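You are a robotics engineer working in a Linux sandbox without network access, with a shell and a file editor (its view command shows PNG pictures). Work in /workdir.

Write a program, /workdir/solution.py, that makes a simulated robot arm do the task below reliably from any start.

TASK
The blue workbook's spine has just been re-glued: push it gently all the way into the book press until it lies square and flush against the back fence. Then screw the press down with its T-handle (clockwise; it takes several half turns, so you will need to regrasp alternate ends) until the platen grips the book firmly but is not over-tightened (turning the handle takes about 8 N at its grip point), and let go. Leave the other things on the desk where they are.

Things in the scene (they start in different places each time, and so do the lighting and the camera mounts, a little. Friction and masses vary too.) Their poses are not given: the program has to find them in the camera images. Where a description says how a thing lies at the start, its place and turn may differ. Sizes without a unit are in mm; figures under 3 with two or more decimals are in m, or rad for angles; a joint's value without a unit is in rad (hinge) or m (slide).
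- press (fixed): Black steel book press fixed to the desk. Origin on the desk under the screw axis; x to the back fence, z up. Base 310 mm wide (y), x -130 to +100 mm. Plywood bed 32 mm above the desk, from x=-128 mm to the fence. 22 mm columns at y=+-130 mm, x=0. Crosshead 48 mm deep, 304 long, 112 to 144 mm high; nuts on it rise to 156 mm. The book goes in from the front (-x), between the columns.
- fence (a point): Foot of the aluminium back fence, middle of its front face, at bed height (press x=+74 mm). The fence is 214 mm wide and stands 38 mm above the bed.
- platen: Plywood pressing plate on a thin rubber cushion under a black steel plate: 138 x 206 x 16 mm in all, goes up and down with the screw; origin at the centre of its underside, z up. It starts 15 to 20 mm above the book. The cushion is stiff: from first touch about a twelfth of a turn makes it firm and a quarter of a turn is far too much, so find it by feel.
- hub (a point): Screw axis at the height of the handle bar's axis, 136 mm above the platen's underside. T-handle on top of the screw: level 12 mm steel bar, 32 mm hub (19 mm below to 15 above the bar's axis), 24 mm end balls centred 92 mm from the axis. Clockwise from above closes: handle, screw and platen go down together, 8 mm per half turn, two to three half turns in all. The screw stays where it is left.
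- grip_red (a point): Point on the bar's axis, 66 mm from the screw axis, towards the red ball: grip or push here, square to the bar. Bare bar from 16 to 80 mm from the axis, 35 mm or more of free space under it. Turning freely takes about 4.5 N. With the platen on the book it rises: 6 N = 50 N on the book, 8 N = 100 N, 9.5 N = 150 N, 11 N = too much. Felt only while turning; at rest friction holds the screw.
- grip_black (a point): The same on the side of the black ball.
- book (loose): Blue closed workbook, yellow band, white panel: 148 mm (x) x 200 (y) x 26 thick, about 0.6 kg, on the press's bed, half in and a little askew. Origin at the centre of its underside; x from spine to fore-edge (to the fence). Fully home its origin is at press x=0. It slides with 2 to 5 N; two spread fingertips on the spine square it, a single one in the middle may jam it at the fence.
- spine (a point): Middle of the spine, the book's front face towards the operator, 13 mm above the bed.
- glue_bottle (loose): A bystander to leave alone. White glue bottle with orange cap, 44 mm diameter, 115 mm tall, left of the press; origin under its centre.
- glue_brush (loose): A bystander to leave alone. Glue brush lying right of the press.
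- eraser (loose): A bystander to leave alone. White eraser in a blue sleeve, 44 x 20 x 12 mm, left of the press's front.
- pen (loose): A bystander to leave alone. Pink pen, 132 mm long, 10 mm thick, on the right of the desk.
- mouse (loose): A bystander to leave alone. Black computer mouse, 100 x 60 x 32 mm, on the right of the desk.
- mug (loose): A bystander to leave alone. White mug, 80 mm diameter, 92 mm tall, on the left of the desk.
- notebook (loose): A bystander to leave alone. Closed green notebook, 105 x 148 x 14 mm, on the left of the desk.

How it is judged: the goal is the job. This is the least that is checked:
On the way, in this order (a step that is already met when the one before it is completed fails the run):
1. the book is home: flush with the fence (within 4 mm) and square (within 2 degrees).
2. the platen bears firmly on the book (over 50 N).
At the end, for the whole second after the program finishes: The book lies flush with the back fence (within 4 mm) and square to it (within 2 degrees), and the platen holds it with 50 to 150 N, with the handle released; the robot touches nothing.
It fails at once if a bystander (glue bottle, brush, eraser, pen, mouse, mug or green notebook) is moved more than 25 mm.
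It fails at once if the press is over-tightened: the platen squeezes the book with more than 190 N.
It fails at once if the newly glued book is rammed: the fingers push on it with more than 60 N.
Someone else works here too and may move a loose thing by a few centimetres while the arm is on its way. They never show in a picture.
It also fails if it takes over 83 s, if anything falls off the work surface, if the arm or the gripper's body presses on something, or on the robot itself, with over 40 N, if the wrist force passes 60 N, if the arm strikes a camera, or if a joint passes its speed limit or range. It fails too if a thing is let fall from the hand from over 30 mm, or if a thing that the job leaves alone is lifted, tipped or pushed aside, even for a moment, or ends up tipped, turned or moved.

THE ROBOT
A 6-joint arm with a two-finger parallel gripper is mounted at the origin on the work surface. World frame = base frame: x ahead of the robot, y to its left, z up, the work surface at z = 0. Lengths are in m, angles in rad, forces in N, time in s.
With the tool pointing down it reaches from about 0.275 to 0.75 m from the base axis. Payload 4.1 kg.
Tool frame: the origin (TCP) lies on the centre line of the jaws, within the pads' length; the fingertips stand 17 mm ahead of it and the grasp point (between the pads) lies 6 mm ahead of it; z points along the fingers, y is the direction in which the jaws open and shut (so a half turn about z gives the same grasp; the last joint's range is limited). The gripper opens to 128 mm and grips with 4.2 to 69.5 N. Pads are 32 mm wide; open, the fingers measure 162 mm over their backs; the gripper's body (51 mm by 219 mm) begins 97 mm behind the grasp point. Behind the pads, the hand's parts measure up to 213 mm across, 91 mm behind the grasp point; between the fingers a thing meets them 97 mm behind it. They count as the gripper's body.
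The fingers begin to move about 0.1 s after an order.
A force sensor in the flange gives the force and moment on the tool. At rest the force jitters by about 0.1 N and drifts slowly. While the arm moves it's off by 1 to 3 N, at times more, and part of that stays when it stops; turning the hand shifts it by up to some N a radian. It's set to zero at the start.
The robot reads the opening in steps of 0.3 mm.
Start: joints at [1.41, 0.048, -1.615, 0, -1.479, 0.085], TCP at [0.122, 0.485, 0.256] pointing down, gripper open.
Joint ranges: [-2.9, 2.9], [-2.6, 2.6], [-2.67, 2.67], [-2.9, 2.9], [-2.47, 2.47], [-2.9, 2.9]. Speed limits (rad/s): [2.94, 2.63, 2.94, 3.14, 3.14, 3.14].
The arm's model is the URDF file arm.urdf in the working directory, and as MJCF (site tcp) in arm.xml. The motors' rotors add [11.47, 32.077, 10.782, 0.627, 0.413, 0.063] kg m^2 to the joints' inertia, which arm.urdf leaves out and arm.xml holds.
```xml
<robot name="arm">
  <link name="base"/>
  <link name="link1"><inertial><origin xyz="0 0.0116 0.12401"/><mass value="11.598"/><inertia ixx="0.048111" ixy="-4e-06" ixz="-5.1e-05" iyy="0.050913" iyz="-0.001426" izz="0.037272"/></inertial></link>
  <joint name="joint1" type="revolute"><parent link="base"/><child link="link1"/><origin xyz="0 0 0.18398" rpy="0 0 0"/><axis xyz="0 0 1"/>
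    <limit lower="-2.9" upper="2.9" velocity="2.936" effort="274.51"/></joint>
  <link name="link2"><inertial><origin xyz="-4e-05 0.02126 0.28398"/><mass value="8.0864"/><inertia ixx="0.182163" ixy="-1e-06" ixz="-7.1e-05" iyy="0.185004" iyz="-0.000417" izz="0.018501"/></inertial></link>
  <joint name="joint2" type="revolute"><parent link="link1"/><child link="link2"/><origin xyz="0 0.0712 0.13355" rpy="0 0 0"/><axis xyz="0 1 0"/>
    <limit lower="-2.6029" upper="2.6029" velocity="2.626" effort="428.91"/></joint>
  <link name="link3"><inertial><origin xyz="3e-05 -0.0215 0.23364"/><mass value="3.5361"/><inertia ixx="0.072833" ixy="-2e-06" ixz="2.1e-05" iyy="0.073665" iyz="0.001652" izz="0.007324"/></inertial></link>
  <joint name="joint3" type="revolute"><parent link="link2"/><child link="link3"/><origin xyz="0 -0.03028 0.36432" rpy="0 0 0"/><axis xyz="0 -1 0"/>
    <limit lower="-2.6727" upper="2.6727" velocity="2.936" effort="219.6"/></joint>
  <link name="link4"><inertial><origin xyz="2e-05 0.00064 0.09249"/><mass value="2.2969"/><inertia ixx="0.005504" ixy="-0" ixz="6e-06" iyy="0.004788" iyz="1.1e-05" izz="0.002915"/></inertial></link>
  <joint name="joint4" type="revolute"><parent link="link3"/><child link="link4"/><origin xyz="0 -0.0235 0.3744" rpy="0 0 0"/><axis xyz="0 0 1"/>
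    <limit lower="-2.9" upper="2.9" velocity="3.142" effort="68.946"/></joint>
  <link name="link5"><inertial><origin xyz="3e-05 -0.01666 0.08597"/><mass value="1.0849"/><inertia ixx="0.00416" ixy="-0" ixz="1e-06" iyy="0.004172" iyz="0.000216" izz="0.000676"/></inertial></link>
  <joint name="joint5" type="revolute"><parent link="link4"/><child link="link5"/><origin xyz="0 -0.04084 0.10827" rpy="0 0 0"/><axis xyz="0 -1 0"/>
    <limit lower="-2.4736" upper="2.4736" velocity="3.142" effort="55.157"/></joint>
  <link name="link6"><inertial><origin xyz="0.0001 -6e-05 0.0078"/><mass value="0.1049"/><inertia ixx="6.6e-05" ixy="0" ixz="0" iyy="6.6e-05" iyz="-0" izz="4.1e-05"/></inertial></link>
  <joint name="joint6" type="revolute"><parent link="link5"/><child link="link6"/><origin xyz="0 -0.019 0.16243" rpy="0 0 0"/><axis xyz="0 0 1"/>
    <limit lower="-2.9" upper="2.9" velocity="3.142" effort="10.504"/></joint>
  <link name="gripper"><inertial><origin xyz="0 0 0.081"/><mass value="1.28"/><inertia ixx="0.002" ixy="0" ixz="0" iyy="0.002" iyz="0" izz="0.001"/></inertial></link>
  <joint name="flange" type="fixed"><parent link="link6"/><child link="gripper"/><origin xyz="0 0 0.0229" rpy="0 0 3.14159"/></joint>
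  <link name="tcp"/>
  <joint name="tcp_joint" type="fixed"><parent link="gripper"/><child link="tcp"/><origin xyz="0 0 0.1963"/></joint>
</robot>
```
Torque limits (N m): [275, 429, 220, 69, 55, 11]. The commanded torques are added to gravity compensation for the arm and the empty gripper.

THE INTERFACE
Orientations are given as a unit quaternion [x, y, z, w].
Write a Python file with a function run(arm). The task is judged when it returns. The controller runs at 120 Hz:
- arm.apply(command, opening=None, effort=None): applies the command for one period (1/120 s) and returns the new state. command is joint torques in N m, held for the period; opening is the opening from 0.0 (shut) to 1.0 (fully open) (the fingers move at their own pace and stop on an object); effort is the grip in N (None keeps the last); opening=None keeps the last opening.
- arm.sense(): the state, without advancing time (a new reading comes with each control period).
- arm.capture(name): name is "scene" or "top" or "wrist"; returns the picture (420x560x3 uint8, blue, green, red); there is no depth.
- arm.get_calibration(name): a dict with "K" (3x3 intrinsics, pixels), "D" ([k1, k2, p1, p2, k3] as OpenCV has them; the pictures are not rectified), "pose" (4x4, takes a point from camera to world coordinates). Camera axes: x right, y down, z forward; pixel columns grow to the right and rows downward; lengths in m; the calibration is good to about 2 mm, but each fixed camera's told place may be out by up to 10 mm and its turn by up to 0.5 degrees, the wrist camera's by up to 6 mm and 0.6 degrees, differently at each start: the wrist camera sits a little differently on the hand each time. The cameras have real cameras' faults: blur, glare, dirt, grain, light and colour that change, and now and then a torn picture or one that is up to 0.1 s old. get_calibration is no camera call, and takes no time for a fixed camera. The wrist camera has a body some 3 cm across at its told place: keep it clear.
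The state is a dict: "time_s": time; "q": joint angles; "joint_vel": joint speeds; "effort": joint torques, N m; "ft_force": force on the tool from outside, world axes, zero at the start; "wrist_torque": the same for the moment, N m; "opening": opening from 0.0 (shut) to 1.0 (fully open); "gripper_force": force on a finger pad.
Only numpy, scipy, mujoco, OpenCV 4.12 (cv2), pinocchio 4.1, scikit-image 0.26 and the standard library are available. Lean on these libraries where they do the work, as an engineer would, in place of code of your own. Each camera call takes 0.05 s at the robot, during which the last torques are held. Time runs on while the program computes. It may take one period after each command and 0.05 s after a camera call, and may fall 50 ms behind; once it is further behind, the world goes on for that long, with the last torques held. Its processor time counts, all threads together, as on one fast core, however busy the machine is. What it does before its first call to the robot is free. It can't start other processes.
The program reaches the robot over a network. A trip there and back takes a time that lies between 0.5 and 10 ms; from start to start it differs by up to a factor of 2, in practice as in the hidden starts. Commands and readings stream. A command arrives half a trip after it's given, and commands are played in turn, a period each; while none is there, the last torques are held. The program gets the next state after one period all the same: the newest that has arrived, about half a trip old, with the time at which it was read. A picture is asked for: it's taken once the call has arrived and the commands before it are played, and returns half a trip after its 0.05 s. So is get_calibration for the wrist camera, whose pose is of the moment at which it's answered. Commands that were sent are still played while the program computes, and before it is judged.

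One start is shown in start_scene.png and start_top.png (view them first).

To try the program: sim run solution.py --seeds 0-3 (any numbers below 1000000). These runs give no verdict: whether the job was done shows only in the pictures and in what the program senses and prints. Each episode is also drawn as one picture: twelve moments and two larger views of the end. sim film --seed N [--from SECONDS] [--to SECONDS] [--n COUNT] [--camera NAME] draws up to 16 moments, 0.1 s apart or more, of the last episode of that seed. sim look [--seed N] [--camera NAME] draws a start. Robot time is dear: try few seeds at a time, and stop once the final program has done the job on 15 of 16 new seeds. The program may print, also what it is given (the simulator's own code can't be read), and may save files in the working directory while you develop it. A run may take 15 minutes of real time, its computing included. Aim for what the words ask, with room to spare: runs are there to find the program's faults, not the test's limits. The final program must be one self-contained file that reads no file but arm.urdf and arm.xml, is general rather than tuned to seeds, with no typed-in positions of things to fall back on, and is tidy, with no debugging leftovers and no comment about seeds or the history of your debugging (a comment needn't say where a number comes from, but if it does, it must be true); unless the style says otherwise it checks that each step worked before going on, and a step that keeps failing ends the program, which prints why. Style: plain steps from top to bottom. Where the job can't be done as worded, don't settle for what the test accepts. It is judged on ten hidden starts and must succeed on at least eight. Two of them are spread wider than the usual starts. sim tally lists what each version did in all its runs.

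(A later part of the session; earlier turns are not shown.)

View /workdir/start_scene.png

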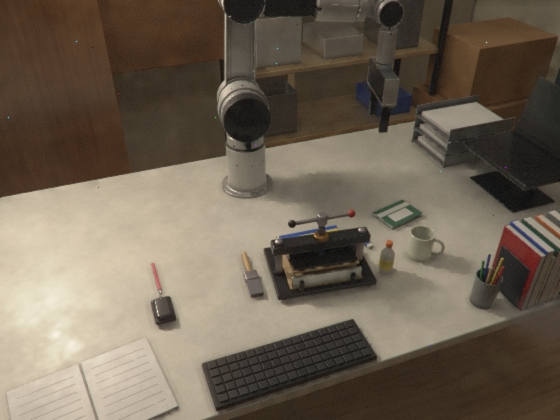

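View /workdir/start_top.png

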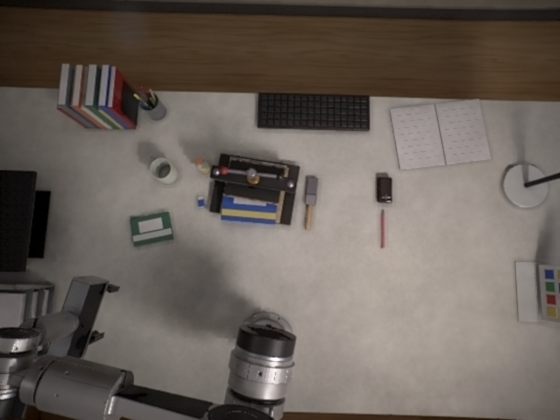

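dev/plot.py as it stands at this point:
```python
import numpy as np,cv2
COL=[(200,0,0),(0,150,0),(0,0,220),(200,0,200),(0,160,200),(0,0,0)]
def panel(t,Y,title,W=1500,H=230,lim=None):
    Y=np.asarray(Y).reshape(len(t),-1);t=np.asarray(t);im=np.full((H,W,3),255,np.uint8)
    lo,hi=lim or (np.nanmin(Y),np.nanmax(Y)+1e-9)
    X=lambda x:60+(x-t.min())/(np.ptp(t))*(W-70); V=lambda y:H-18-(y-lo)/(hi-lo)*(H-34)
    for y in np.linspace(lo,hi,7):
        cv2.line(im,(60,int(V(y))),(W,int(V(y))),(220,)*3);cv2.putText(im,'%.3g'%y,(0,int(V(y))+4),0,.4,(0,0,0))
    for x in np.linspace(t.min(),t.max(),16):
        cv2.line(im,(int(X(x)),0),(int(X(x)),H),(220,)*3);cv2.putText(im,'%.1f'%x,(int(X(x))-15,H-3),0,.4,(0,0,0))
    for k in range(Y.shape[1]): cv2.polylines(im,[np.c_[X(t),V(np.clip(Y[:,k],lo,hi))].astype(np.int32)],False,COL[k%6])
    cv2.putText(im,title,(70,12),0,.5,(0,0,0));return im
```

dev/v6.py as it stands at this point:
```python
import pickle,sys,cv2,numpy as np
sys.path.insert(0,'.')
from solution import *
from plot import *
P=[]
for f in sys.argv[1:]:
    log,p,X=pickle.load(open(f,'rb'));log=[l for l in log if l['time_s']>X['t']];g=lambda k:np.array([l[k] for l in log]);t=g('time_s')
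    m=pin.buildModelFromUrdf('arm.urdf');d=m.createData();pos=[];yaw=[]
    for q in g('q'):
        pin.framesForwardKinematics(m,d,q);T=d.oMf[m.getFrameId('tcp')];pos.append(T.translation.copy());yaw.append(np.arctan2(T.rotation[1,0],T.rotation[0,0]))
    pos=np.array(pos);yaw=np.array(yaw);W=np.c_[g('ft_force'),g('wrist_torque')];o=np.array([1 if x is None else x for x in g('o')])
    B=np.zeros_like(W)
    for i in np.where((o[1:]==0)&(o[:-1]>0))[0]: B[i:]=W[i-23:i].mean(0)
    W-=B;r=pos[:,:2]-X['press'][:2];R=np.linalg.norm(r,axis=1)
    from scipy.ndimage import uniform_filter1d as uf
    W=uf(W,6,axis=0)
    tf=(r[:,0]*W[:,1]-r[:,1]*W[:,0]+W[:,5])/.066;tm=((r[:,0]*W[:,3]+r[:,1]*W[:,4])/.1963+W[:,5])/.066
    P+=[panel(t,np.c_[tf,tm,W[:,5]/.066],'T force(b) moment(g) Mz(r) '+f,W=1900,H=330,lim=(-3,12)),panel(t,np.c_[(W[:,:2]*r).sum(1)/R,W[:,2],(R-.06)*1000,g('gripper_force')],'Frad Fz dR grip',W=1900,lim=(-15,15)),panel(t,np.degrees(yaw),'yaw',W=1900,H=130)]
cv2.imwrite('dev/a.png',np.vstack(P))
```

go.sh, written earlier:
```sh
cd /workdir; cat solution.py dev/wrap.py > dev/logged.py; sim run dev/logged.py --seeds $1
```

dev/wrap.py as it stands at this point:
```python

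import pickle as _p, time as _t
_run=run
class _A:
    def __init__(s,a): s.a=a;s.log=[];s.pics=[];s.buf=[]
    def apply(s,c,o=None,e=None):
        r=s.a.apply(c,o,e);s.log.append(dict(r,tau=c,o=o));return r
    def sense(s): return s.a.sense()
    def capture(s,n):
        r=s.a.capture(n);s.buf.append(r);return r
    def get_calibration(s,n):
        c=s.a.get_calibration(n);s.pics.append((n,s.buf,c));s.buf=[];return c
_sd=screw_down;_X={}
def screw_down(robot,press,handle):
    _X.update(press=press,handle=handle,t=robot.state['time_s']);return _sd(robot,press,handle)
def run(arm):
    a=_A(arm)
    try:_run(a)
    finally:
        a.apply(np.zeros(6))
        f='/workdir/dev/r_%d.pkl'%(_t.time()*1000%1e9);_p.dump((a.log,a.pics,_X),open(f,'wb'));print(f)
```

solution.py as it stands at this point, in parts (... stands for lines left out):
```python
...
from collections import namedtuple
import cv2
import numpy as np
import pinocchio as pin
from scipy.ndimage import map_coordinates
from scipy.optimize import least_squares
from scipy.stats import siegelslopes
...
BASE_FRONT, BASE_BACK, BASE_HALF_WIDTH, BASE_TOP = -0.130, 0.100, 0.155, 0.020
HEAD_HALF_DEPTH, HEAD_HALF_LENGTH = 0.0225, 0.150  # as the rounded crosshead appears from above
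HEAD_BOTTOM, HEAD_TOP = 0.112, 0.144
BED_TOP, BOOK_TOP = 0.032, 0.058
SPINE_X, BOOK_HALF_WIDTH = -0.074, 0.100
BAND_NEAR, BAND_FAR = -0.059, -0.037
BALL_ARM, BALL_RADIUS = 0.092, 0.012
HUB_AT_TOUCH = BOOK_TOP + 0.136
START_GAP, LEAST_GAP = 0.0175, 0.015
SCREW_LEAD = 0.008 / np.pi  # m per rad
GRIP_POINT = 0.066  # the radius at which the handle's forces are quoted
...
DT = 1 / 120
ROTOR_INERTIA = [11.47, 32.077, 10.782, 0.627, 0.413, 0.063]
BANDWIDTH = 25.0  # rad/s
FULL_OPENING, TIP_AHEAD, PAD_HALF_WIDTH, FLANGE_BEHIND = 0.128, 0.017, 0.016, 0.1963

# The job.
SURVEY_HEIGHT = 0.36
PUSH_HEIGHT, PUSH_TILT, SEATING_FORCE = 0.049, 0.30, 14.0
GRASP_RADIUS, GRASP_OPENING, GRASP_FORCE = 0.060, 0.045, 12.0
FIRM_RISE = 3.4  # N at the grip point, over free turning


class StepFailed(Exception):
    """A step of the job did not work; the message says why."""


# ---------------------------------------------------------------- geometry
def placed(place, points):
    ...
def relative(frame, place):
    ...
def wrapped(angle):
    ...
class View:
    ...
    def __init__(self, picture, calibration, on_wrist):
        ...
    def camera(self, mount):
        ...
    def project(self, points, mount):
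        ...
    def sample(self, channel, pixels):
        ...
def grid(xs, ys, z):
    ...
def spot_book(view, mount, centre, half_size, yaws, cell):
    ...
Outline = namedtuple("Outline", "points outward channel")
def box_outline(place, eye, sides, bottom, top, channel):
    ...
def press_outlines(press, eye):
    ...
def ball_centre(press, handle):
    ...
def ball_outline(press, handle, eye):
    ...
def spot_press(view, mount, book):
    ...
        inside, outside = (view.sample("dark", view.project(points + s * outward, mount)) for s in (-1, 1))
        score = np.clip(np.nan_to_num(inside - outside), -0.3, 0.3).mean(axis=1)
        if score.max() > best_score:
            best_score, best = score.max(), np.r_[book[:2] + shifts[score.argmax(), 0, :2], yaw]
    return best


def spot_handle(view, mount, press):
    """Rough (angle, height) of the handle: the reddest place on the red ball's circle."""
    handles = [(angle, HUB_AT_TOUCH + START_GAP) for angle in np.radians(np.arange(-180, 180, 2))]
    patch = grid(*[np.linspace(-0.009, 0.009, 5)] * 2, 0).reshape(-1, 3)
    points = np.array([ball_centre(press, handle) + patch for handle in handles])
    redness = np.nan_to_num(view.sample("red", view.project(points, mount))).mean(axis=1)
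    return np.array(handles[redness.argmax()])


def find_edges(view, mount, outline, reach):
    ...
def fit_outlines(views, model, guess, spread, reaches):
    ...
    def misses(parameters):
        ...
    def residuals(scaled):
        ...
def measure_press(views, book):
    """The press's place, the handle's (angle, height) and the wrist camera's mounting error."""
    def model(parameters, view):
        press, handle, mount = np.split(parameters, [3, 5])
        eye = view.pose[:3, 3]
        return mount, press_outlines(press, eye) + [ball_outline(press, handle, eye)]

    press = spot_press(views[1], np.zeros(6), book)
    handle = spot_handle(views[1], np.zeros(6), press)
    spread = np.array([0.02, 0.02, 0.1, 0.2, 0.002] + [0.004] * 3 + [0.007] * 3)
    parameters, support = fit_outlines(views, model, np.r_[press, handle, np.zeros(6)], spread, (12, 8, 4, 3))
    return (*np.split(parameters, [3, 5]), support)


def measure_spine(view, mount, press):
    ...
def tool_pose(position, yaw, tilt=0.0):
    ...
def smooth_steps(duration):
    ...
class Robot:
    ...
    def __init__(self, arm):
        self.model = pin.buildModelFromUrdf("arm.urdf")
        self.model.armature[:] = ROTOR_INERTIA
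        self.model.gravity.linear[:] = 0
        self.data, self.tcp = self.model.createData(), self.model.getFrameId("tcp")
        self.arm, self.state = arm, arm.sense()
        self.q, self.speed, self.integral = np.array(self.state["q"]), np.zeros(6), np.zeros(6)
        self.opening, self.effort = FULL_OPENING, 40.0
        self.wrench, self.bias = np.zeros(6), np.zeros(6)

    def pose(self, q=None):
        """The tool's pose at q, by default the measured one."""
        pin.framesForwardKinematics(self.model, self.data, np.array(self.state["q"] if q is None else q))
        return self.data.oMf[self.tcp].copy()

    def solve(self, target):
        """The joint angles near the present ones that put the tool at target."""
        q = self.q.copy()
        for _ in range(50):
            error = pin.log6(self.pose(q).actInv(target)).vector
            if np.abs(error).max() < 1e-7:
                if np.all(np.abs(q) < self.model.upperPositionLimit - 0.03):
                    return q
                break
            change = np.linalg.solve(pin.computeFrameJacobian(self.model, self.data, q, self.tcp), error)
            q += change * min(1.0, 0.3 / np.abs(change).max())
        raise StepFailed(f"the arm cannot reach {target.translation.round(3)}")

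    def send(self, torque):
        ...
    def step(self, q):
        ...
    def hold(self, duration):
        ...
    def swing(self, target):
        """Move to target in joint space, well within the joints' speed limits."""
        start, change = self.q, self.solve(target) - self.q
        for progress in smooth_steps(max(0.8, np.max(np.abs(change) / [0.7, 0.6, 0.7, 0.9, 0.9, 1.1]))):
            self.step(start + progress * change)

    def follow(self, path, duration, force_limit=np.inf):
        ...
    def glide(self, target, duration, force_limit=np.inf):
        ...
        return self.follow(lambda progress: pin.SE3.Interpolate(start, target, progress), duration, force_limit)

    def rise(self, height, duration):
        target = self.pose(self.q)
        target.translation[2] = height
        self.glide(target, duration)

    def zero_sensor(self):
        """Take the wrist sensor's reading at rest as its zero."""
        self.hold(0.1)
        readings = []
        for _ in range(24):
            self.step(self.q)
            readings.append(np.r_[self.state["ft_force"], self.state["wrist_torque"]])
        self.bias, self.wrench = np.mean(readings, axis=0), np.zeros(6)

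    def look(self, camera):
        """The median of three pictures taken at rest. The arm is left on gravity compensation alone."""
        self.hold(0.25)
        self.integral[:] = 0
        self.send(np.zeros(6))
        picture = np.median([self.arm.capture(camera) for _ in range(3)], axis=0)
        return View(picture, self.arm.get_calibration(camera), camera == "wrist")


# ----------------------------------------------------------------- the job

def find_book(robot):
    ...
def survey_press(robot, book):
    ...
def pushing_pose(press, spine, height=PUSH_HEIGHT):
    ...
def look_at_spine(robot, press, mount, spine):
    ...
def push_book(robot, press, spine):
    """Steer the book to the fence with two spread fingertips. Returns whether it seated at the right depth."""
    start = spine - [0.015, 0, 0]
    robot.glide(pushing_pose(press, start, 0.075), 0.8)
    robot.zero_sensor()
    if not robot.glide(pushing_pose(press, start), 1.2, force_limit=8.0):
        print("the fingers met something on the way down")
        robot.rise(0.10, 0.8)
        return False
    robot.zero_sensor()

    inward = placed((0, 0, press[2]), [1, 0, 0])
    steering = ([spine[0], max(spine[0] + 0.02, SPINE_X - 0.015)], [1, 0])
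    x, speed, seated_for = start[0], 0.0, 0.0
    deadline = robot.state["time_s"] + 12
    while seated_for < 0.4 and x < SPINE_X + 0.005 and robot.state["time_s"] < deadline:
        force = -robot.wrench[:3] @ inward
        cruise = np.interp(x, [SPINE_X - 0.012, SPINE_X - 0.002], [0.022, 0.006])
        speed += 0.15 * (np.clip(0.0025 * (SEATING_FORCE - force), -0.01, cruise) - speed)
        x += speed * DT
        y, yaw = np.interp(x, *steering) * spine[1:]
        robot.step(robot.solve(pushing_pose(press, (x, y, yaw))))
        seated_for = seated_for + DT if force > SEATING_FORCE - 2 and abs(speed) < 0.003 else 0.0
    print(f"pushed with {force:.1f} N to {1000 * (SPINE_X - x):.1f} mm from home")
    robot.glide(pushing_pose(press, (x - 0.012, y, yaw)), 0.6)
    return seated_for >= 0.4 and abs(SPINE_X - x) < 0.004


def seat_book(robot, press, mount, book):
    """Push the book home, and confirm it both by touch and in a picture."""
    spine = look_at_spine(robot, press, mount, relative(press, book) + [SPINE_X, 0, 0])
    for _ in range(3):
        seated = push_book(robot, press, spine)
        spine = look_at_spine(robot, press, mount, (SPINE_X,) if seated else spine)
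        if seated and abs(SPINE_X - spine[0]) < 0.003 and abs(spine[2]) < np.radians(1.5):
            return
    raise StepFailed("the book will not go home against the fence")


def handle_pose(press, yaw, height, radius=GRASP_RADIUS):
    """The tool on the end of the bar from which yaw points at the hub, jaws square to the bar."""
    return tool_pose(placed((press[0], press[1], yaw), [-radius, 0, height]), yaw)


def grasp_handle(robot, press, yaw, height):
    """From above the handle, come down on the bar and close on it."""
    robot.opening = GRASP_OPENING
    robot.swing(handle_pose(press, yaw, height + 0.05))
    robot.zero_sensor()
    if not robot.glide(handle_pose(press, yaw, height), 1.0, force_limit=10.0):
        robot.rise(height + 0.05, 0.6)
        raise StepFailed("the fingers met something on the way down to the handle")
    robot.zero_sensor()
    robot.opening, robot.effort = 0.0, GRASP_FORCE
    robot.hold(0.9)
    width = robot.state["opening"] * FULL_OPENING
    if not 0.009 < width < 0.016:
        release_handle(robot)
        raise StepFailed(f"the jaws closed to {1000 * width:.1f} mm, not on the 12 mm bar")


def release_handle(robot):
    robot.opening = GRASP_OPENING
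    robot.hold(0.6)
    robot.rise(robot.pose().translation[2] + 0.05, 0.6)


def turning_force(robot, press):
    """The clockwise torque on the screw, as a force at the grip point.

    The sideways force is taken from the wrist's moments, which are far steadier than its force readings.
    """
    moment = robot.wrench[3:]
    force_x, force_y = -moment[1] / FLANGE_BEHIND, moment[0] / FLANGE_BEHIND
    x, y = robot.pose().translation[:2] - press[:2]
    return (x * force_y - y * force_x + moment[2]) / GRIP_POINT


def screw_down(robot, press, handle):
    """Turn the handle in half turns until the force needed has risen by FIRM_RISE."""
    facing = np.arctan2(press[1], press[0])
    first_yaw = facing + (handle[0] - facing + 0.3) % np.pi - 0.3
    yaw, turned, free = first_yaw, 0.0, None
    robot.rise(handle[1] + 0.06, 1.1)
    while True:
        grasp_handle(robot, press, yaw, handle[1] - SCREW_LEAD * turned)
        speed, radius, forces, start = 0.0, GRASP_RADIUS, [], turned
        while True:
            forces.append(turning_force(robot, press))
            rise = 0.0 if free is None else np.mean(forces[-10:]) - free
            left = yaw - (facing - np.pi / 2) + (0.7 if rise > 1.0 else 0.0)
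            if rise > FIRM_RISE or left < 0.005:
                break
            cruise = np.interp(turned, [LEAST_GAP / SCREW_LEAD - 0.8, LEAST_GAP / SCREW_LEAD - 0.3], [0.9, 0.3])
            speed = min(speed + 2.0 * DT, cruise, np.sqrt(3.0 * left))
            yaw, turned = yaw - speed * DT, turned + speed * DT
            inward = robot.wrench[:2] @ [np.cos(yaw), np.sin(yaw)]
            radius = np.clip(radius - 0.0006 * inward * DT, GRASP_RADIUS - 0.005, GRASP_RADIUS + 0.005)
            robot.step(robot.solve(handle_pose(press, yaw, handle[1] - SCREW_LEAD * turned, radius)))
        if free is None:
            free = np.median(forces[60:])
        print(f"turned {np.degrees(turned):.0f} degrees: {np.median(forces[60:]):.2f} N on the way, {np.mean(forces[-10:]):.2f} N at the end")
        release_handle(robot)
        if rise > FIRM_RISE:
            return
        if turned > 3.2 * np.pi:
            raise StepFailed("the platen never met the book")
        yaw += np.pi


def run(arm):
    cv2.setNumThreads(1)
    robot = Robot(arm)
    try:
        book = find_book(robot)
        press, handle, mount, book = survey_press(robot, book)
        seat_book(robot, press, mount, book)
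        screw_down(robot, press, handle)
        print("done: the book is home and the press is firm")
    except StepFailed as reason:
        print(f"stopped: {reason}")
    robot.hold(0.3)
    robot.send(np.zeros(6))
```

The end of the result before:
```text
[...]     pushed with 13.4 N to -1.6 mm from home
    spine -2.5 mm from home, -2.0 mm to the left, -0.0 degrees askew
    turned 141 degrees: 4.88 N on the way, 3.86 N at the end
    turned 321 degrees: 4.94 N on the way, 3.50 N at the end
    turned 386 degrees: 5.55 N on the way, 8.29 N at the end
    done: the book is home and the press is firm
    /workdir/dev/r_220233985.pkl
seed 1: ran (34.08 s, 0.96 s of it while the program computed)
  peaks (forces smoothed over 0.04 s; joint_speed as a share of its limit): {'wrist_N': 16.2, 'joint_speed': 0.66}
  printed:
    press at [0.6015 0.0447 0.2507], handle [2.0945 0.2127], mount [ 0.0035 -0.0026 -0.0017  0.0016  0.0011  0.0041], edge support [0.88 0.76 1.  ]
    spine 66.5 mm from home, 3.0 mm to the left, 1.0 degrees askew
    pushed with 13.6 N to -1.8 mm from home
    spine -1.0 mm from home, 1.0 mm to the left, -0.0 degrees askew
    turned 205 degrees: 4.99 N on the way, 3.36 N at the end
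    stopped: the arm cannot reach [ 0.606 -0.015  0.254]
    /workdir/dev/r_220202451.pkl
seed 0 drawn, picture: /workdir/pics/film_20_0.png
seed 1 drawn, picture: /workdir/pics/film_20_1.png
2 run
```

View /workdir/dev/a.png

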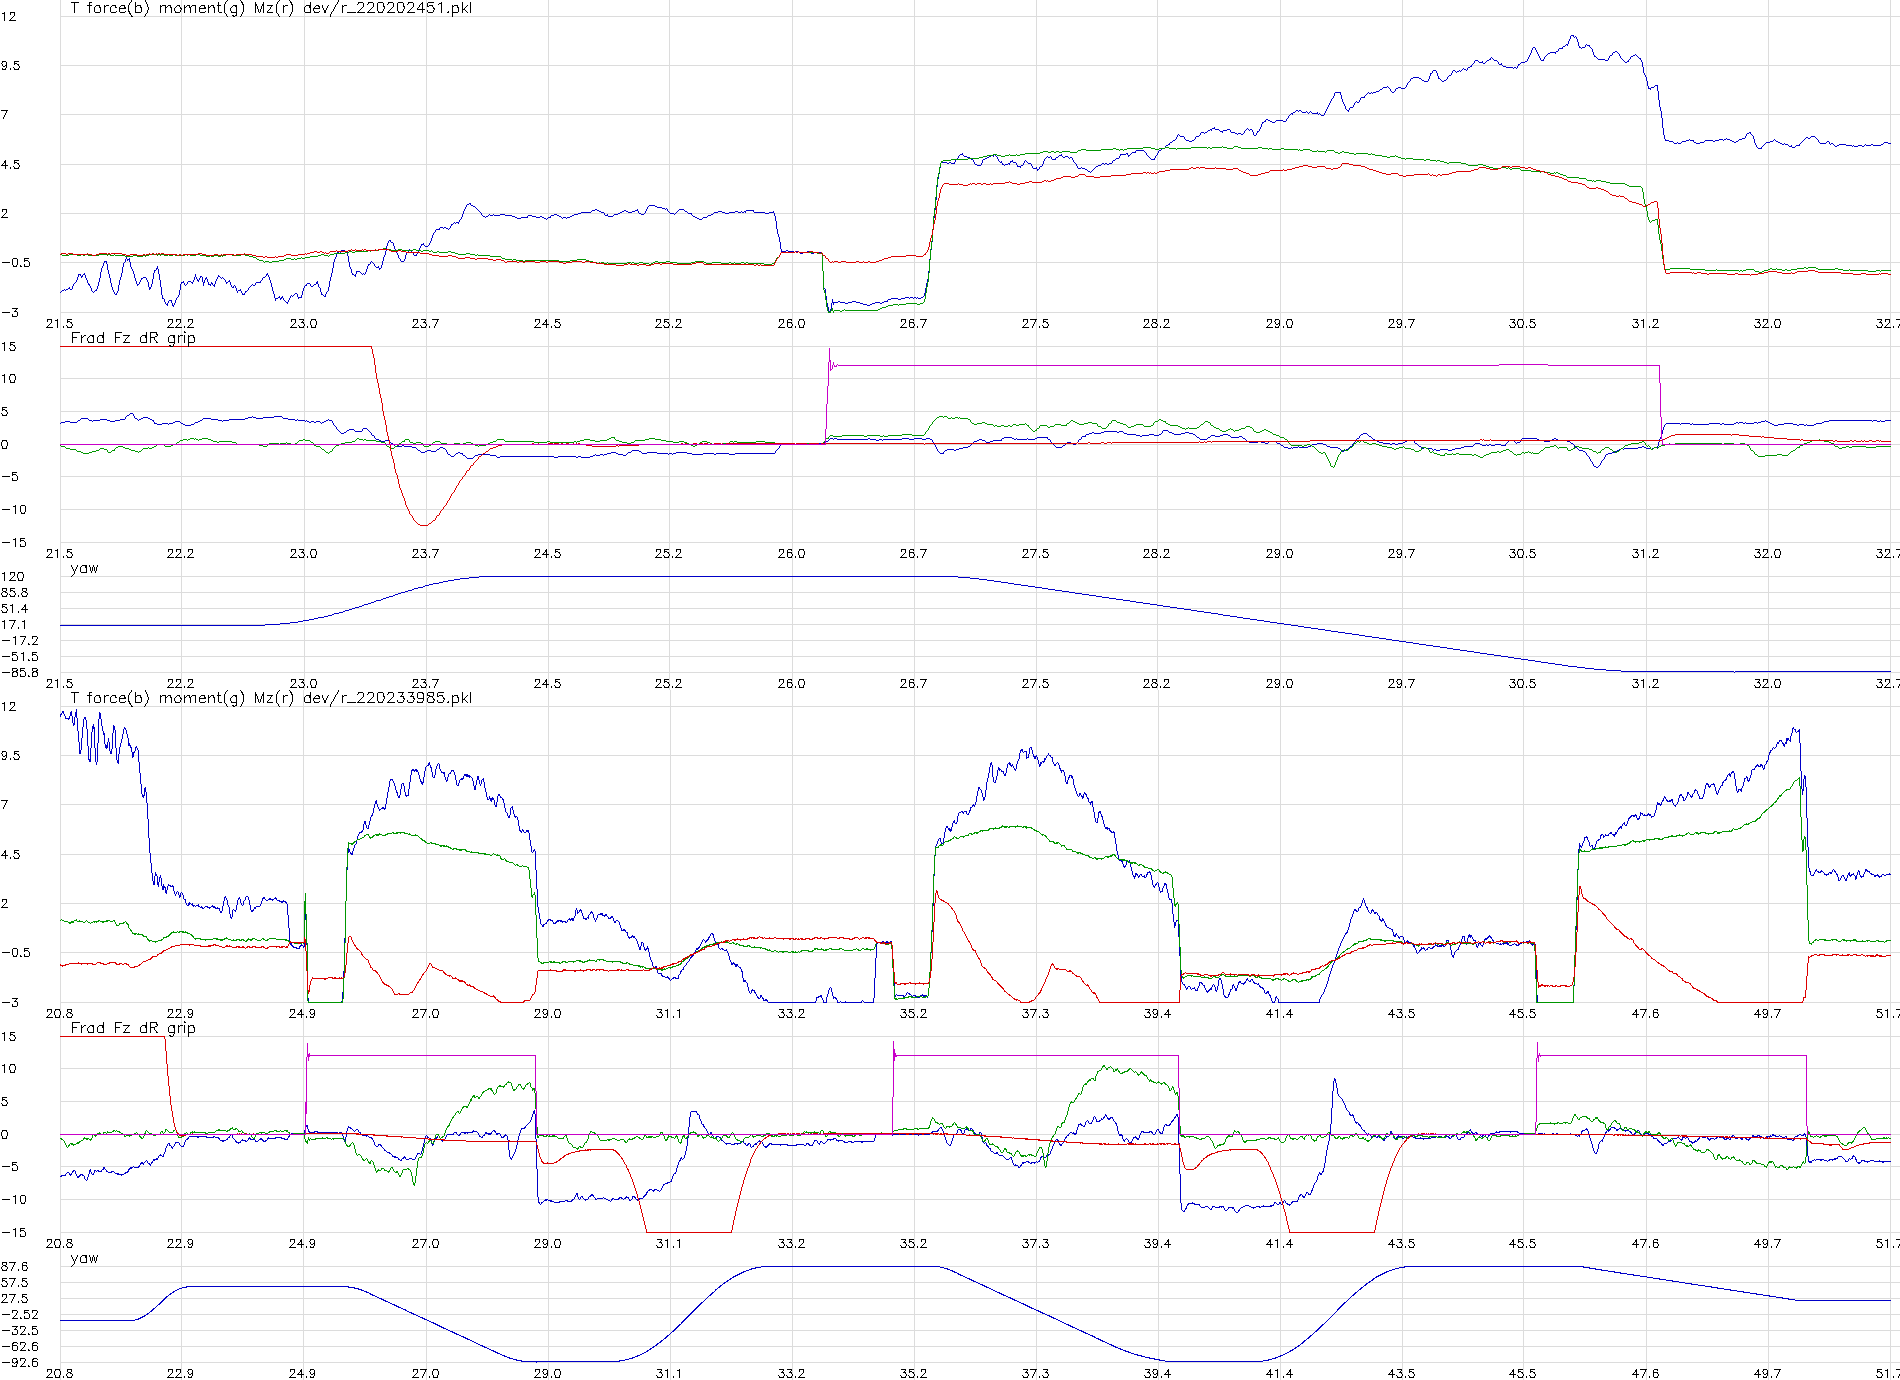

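```bash
cd /workdir; cat > dev/v7.py <<'E'
import pickle,sys,cv2,numpy as np
sys.path.insert(0,'.')
from solution import *
from plot import *
rows=[]
for f in sys.argv[1:]:
    log,p,X=pickle.load(open(f,'rb'));g=lambda k:np.array([l[k] for l in log]);t=g('time_s')
    m=pin.buildModelFromUrdf('arm.urdf');d=m.createData();Rs=[];z=[]
    for q in g('q'):
        pin.framesForwardKinematics(m,d,q);T=d.oMf[m.getFrameId('tcp')];Rs.append(T.rotation.copy());z.append(T.translation[2])
    Rs=np.array(Rs);yaw=np.degrees(np.arctan2(Rs[:,1,0],Rs[:,0,0]));W=np.c_[g('ft_force'),g('wrist_torque')]
    k=(g('opening')>.3)&(Rs[:,2,2]<-.9999)&(np.array(z)>.1);ims=[]
    for c in (0,1,3,4,5):
        im=panel(np.array([-130,130]),np.array([W[k,c].min(),W[k,c].max()]),'FxFyFzMxMyMz'[2*c:2*c+2],W=420,H=400);lo,hi=W[k,c].min(),W[k,c].max()
        for i in np.where(k)[0]:
            cv2.circle(im,(int(60+(yaw[i]+130)/260*350),int(382-(W[i,c]-lo)/(hi-lo)*366)),1,(int(255-t[i]*4),0,int(t[i]*4)))
        ims.append(im)
    rows.append(np.hstack(ims))
cv2.imwrite('dev/a.png',np.vstack(rows))
E
python3 dev/v7.py dev/r_*
```

View /workdir/dev/a.png

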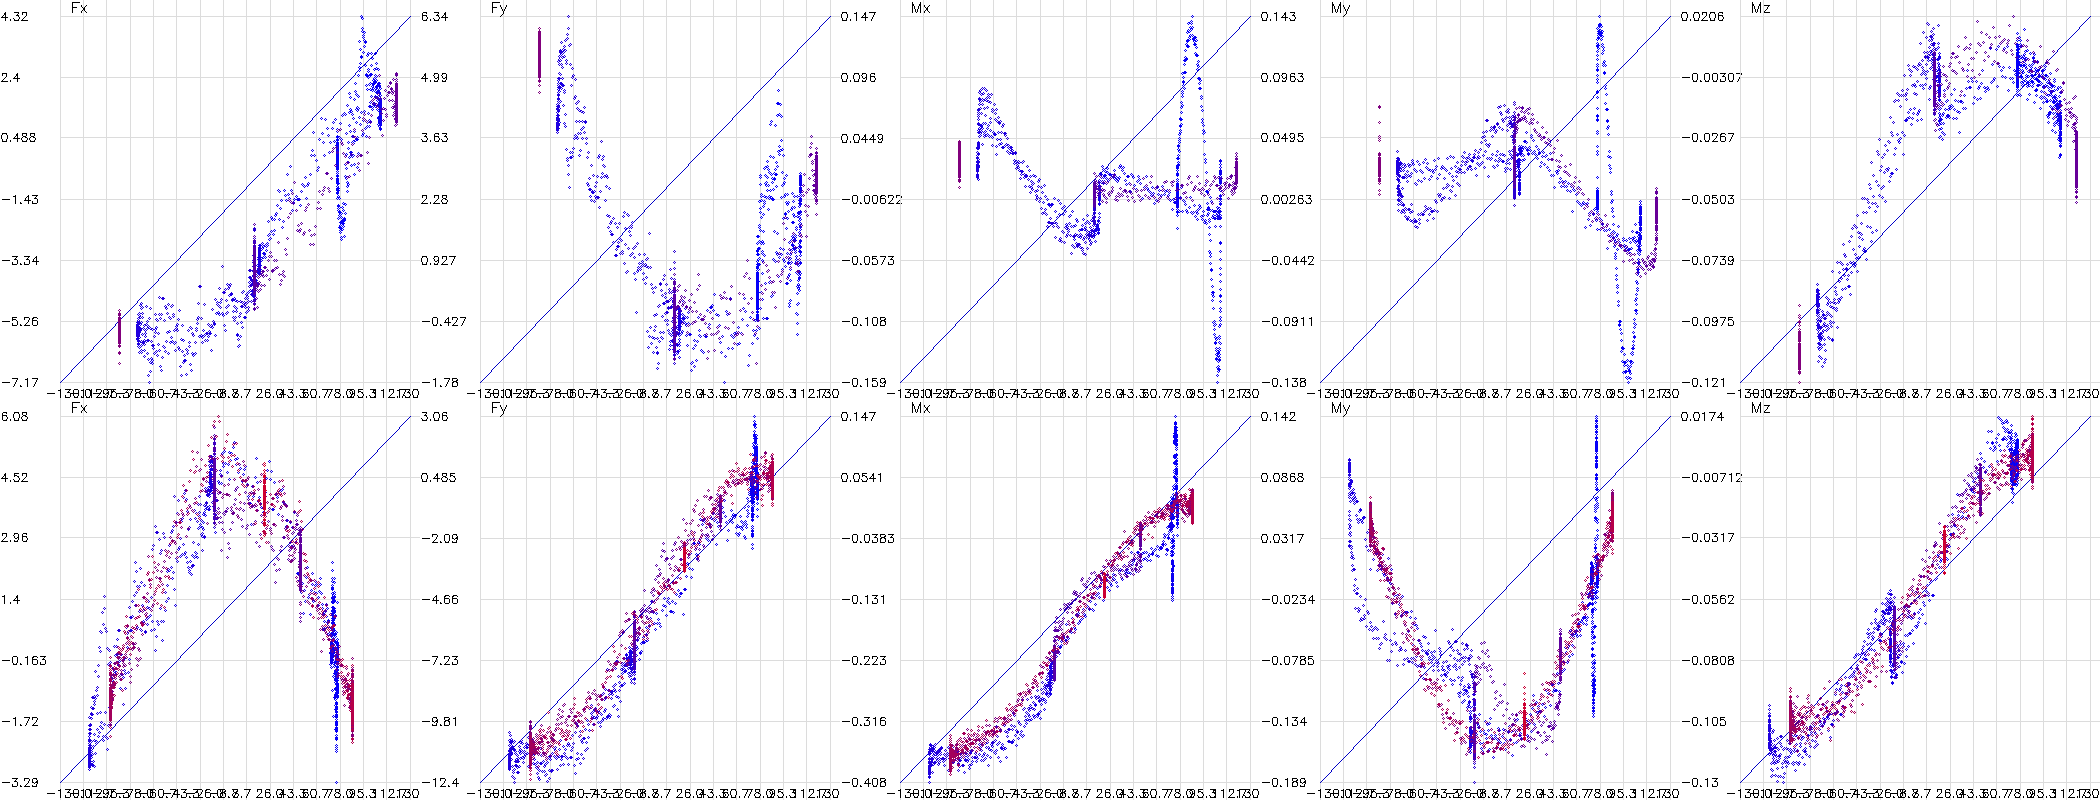

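```bash
cd /workdir; python3 - <<'E'
s=open('solution.py').read()
def between(a,b,new):
    global s
    i=s.index(a);j=s.index(b,i);s=s[:i]+new+s[j:]
def rep(a,b):
    global s
    assert s.count(a)==1,a
    s=s.replace(a,b)
rep("""        self.wrench, self.bias = np.zeros(6), np.zeros(6)
""","""        self.wrench = np.zeros(6)
        self.zeros, self.zero_model = [], np.zeros((3, 6))
""")
rep('''    def solve(self, target):
        """The joint angles near the present ones that put the tool at target."""
        q = self.q.copy()
''','''    def solve(self, target, guess=None):
        """The joint angles near guess, by default the present ones, that put the tool at target."""
        q = np.array(self.q if guess is None else guess)
''')
between("    def send","    def step",'''    def heading(self):
        """(1, cos, sin) of the hand's yaw: the wrist sensor's zero is linear in these."""
        return np.r_[1.0, self.pose().rotation[:2, 0]]

    def send(self, torque):
        self.state = self.arm.apply(torque, self.opening / FULL_OPENING, self.effort)
        reading = np.r_[self.state["ft_force"], self.state["wrist_torque"]]
        self.wrench += 0.3 * (reading - self.heading() @ self.zero_model - self.wrench)

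''')
rep('''        start, change = self.q, self.solve(target) - self.q
''','''        bearing = np.arctan2(target.translation[1], target.translation[0])
        yaw = np.arctan2(target.rotation[1, 0], target.rotation[0, 0])
        start, change = self.q, self.solve(target, [bearing, *self.q[1:5], wrapped(bearing - yaw)]) - self.q
''')
between("    def zero_sensor","    def look",'''    def zero_sensor(self):
        """Zero the wrist sensor at rest, and learn from all upright zeros how it shifts as the hand turns."""
        self.hold(0.1)
        readings = []
        for _ in range(24):
            self.step(self.q)
            readings.append(np.r_[self.state["ft_force"], self.state["wrist_torque"]])
        zero = np.mean(readings, axis=0)
        if self.pose().rotation[2, 2] < -0.9999:
            self.zeros.append(np.r_[self.heading(), zero])
            headings, zeros = np.hsplit(np.array(self.zeros), [3])
            self.zero_model = np.linalg.lstsq(headings, zeros, rcond=0.05)[0]
        self.zero_model[0] += zero - self.heading() @ self.zero_model
        self.wrench = np.zeros(6)

''')
rep("        self.hold(0.25)\n        self.integral","        self.zero_sensor()\n        self.integral")
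rep("seated_for >= 0.4 and abs(SPINE_X - x) < 0.004","seated_for >= 0.4 and SPINE_X - x < 0.002")
rep("abs(SPINE_X - spine[0]) < 0.003","SPINE_X - spine[0] < 0.003")
rep("FIRM_RISE = 3.4  # N at the grip point, over free turning\n","""FREE_FORCE, FIRM_RISE = 4.5, 3.4  # N at the grip point: turning freely, and the rise to a firm grip
FIRM_RANGE = (6.8, 9.2)  # N at the grip point
""")
between("def grasp_handle","def run",'''def grasp_handle(robot, press, yaw, height):
    """From above the handle, come down on the bar and close on it. Returns whether the bar is held."""
    robot.opening = GRASP_OPENING
    robot.swing(handle_pose(press, yaw, height + 0.05))
    robot.zero_sensor()
    if not robot.glide(handle_pose(press, yaw, height), 1.0, force_limit=10.0):
        return False
    robot.zero_sensor()
    robot.opening, robot.effort = 0.0, GRASP_FORCE
    robot.hold(0.8)
    return holds_bar(robot)


def holds_bar(robot):
    return 0.009 < robot.state["opening"] * FULL_OPENING < 0.017


def release_handle(robot):
    robot.opening = GRASP_OPENING
    robot.hold(0.5)
    robot.rise(robot.pose().translation[2] + 0.05, 0.7)


def handle_forces(robot, press):
    """The clockwise torque on the screw as a force at the grip point, and the outward force on the hand.

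    Both come from the wrist's moments, which are far steadier than its force readings.
    """
    moment = robot.wrench[3:]
    force_x, force_y = -moment[1] / FLANGE_BEHIND, moment[0] / FLANGE_BEHIND
    x, y = robot.pose().translation[:2] - press[:2]
    return (x * force_y - y * force_x + moment[2]) / GRIP_POINT, (x * force_x + y * force_y) / np.hypot(x, y)


def turn_handle(robot, press, yaw, height, stroke, slow_after, firm_force):
    """Turn the held handle clockwise by stroke, or until it takes firm_force.

    Once the force has begun to rise the stroke is lengthened, so as to finish without letting go.
    Returns the angle turned and the turning forces felt on the way.
    """
    angle, speed, radius, forces = 0.0, 0.0, GRASP_RADIUS, []
    while holds_bar(robot):
        turning, outward = handle_forces(robot, press)
        forces.append(turning)
        force = np.mean(forces[-8:])
        rising = force > firm_force - FIRM_RISE + 1.0
        left = stroke - angle + (0.7 if rising else 0.0)
        if force > firm_force or left < 0.005:
            break
        cruise = 0.25 if rising else np.interp(angle, [slow_after - 0.5, slow_after], [0.9, 0.35])
        speed += np.clip(min(cruise, np.sqrt(3.0 * left)) - speed, -4.0 * DT, 2.0 * DT)
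        angle += speed * DT
        radius = np.clip(radius + 0.001 * outward * DT, GRASP_RADIUS - 0.005, GRASP_RADIUS + 0.005)
        robot.step(robot.solve(handle_pose(press, yaw - angle, height - SCREW_LEAD * angle, radius)))
    return angle, forces


def screw_down(robot, press, mount, handle):
    """Turn the handle along the robot's side of the press, regrasping, until the platen grips firmly."""
    bearing = np.arctan2(press[1], press[0])
    direction, turned, misses, free_force = handle[0], 0.0, 0, None
    robot.rise(handle[1] + 0.06, 1.1)
    while turned < 3.2 * np.pi:
        height = handle[1] - SCREW_LEAD * turned
        yaw = bearing + (direction - bearing + 0.6) % np.pi - 0.6
        if not grasp_handle(robot, press, yaw, height):
            release_handle(robot)
            misses += 1
            if misses == 3:
                raise StepFailed("the handle's bar could not be grasped")
            print("missed the bar: looking at the handle again")
            robot.swing(tool_pose(placed(press, [-0.066, 0, SURVEY_HEIGHT]), press[2]))
            direction = spot_handle(robot.look("wrist"), mount, press, height)[0]
            continue

        firm_force = np.clip((free_force or FREE_FORCE) + FIRM_RISE, 7.4, 8.5)
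        angle, forces = turn_handle(robot, press, yaw, height, yaw - bearing + np.pi / 2,
                                    LEAST_GAP / SCREW_LEAD - 0.3 - turned, firm_force)
        direction, turned = yaw - angle, turned + angle
        if free_force is None and angle > 0.8:
            free_force = np.median(forces)

        # What the sensor still reads with the hand free is its error in the last reading.
        release_handle(robot)
        robot.hold(0.2)
        last_force = np.mean(forces[-8:]) - handle_forces(robot, press)[0]
        robot.zero_sensor()
        print(f"turned {np.degrees(turned):.0f} degrees: {np.median(forces):.1f} N on the way, {last_force:.1f} N at the end")
        if last_force > FIRM_RANGE[0]:
            if turned < 0.6 * LEAST_GAP / SCREW_LEAD:
                raise StepFailed("the handle binds long before the platen can have reached the book")
            if last_force > FIRM_RANGE[1]:
                raise StepFailed("the press came out tighter than wanted")
            return
        if angle < 0.02:
            raise StepFailed("the handle does not turn")
    raise StepFailed("the platen never met the book")


''')
rep("screw_down(robot, press, handle)\n","screw_down(robot, press, mount, handle)\n")
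rep("def spot_handle(view, mount, press):","def spot_handle(view, mount, press, height):")
rep("(angle, HUB_AT_TOUCH + START_GAP) for","(angle, height) for")
rep("spot_handle(views[1], np.zeros(6), press)","spot_handle(views[1], np.zeros(6), press, HUB_AT_TOUCH + START_GAP)")
open('solution.py','w').write(s)
w=open('dev/wrap.py').read()
w=w.replace("press,handle):","press,mount,handle):").replace("_sd(robot,press,handle)","_sd(robot,press,mount,handle)")
w=w.replace("def run(arm):","""_hf=handle_forces;_X['f']=[]
def handle_forces(robot,press):
    r=_hf(robot,press);_X['f'].append((robot.state['time_s'],np.arctan2(*robot.heading()[:0:-1]),*r,robot.wrench[2],robot.wrench[5]/.066,robot.state['opening']));return r
def run(arm):""")
open('dev/wrap.py','w').write(w)
E
cat > dev/v6.py <<'E'
import pickle,sys,cv2,numpy as np
from plot import *
P=[]
for f in sys.argv[1:]:
    log,p,X=pickle.load(open(f,'rb'))
    if not X.get('f'):continue
    a=np.array(X['f']);a=a[a[:,6]<.2];d=-np.diff(a[:,1]);d[np.abs(d)>.1]=0;ang=np.degrees(np.r_[0,np.cumsum(d)]);k=ang>ang[-1]-60
    P.append(np.hstack([panel(ang,a[:,2:6],'turn(b) out(g) Fz(r) Mz(m) '+f,W=1300,H=300,lim=(-8,10)),panel(ang[k]-ang[-1],a[k,2],'end',W=600,H=300,lim=(3,9))]))
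cv2.imwrite('dev/a.png',np.vstack(P))
E
rm dev/r_*; sh dev/go.sh 0-3; python3 dev/v6.py dev/r_*
```

View /workdir/dev/a.png

```text
seed 0: ran (54.56 s, 0.94 s of it while the program computed)
  peaks (forces smoothed over 0.04 s; joint_speed as a share of its limit): {'wrist_N': 17.51, 'joint_speed': 0.66}
  printed:
    press at [ 0.5707 -0.0273 -0.266 ], handle [0.8501 0.2097], mount [-0.0039 -0.0038 -0.003   0.0001  0.0094  0.0025], edge support [0.83 0.74 0.97]
    spine 51.8 mm from home, 2.0 mm to the left, 1.0 degrees askew
    pushed with 13.4 N to -1.6 mm from home
    spine -2.5 mm from home, -2.0 mm to the left, -0.0 degrees askew
    turned 141 degrees: 5.3 N on the way, 4.6 N at the end
    turned 321 degrees: 5.3 N on the way, 4.5 N at the end
    turned 388 degrees: 5.4 N on the way, 8.5 N at the end
    done: the book is home and the press is firm
    /workdir/dev/r_220406122.pkl
seed 1: ran (57.87 s, 0.96 s of it while the program computed)
  peaks (forces smoothed over 0.04 s; joint_speed as a share of its limit): {'wrist_N': 16.45, 'joint_speed': 0.66}
  printed:
    press at [0.6014 0.0447 0.2495], handle [2.0933 0.2129], mount [ 0.0035 -0.0026 -0.0017  0.0017  0.0008  0.0053], edge support [0.88 0.77 1.  ]
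    spine 66.4 mm from home, 2.0 mm to the left, 1.0 degrees askew
    pushed with 13.8 N to -1.9 mm from home
    spine -1.0 mm from home, 2.0 mm to the left, -0.0 degrees askew
    turned 205 degrees: 4.8 N on the way, 4.6 N at the end
    turned 385 degrees: 4.9 N on the way, 4.7 N at the end
    turned 434 degrees: 4.8 N on the way, 8.1 N at the end
    done: the book is home and the press is firm
    /workdir/dev/r_220412446.pkl
seed 2: ran (55.66 s, 1.04 s of it while the program computed)
  peaks (forces smoothed over 0.04 s; joint_speed as a share of its limit): {'wrist_N': 15.69, 'joint_speed': 0.66}
  printed:
    press at [ 0.6241  0.035  -0.2335], handle [1.1945 0.2097], mount [-0.0014 -0.0044 -0.0038 -0.0013 -0.0039  0.0004], edge support [0.86 0.56 1.  ]
    spine 57.6 mm from home, 2.0 mm to the left, -4.3 degrees askew
    pushed with 13.5 N to -1.2 mm from home
    spine -1.0 mm from home, 0.0 mm to the left, 0.0 degrees askew
    turned 155 degrees: 5.2 N on the way, 4.7 N at the end
    turned 335 degrees: 5.1 N on the way, 4.7 N at the end
    turned 407 degrees: 5.0 N on the way, 8.5 N at the end
    done: the book is home and the press is firm
    /workdir/dev/r_220403808.pkl
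seed 3: ran (58.88 s, 0.85 s of it while the program computed)
  peaks (forces smoothed over 0.04 s; joint_speed as a share of its limit): {'wrist_N': 17.8, 'joint_speed': 0.66}
  printed:
    press at [ 0.6269 -0.0135  0.0365], handle [2.1825 0.2117], mount [-0.0015 -0.0008 -0.0004  0.0003  0.0028  0.0103], edge support [0.82 0.6  1.  ]
    spine 65.7 mm from home, -9.0 mm to the left, 4.9 degrees askew
    pushed with 14.1 N to -1.0 mm from home
    spine -0.9 mm from home, 2.0 mm to the left, -0.4 degrees askew
    turned 216 degrees: 5.3 N on the way, 4.9 N at the end
    turned 396 degrees: 5.1 N on the way, 4.8 N at the end
    turned 450 degrees: 4.7 N on the way, 8.5 N at the end
    done: the book is home and the press is firm
    /workdir/dev/r_220406822.pkl
seed 0 drawn, picture: /workdir/pics/film_24_0.png
seed 1 drawn, picture: /workdir/pics/film_24_1.png
seed 2 drawn, picture: /workdir/pics/film_24_2.png
seed 3 drawn, picture: /workdir/pics/film_24_3.png
4 run
```

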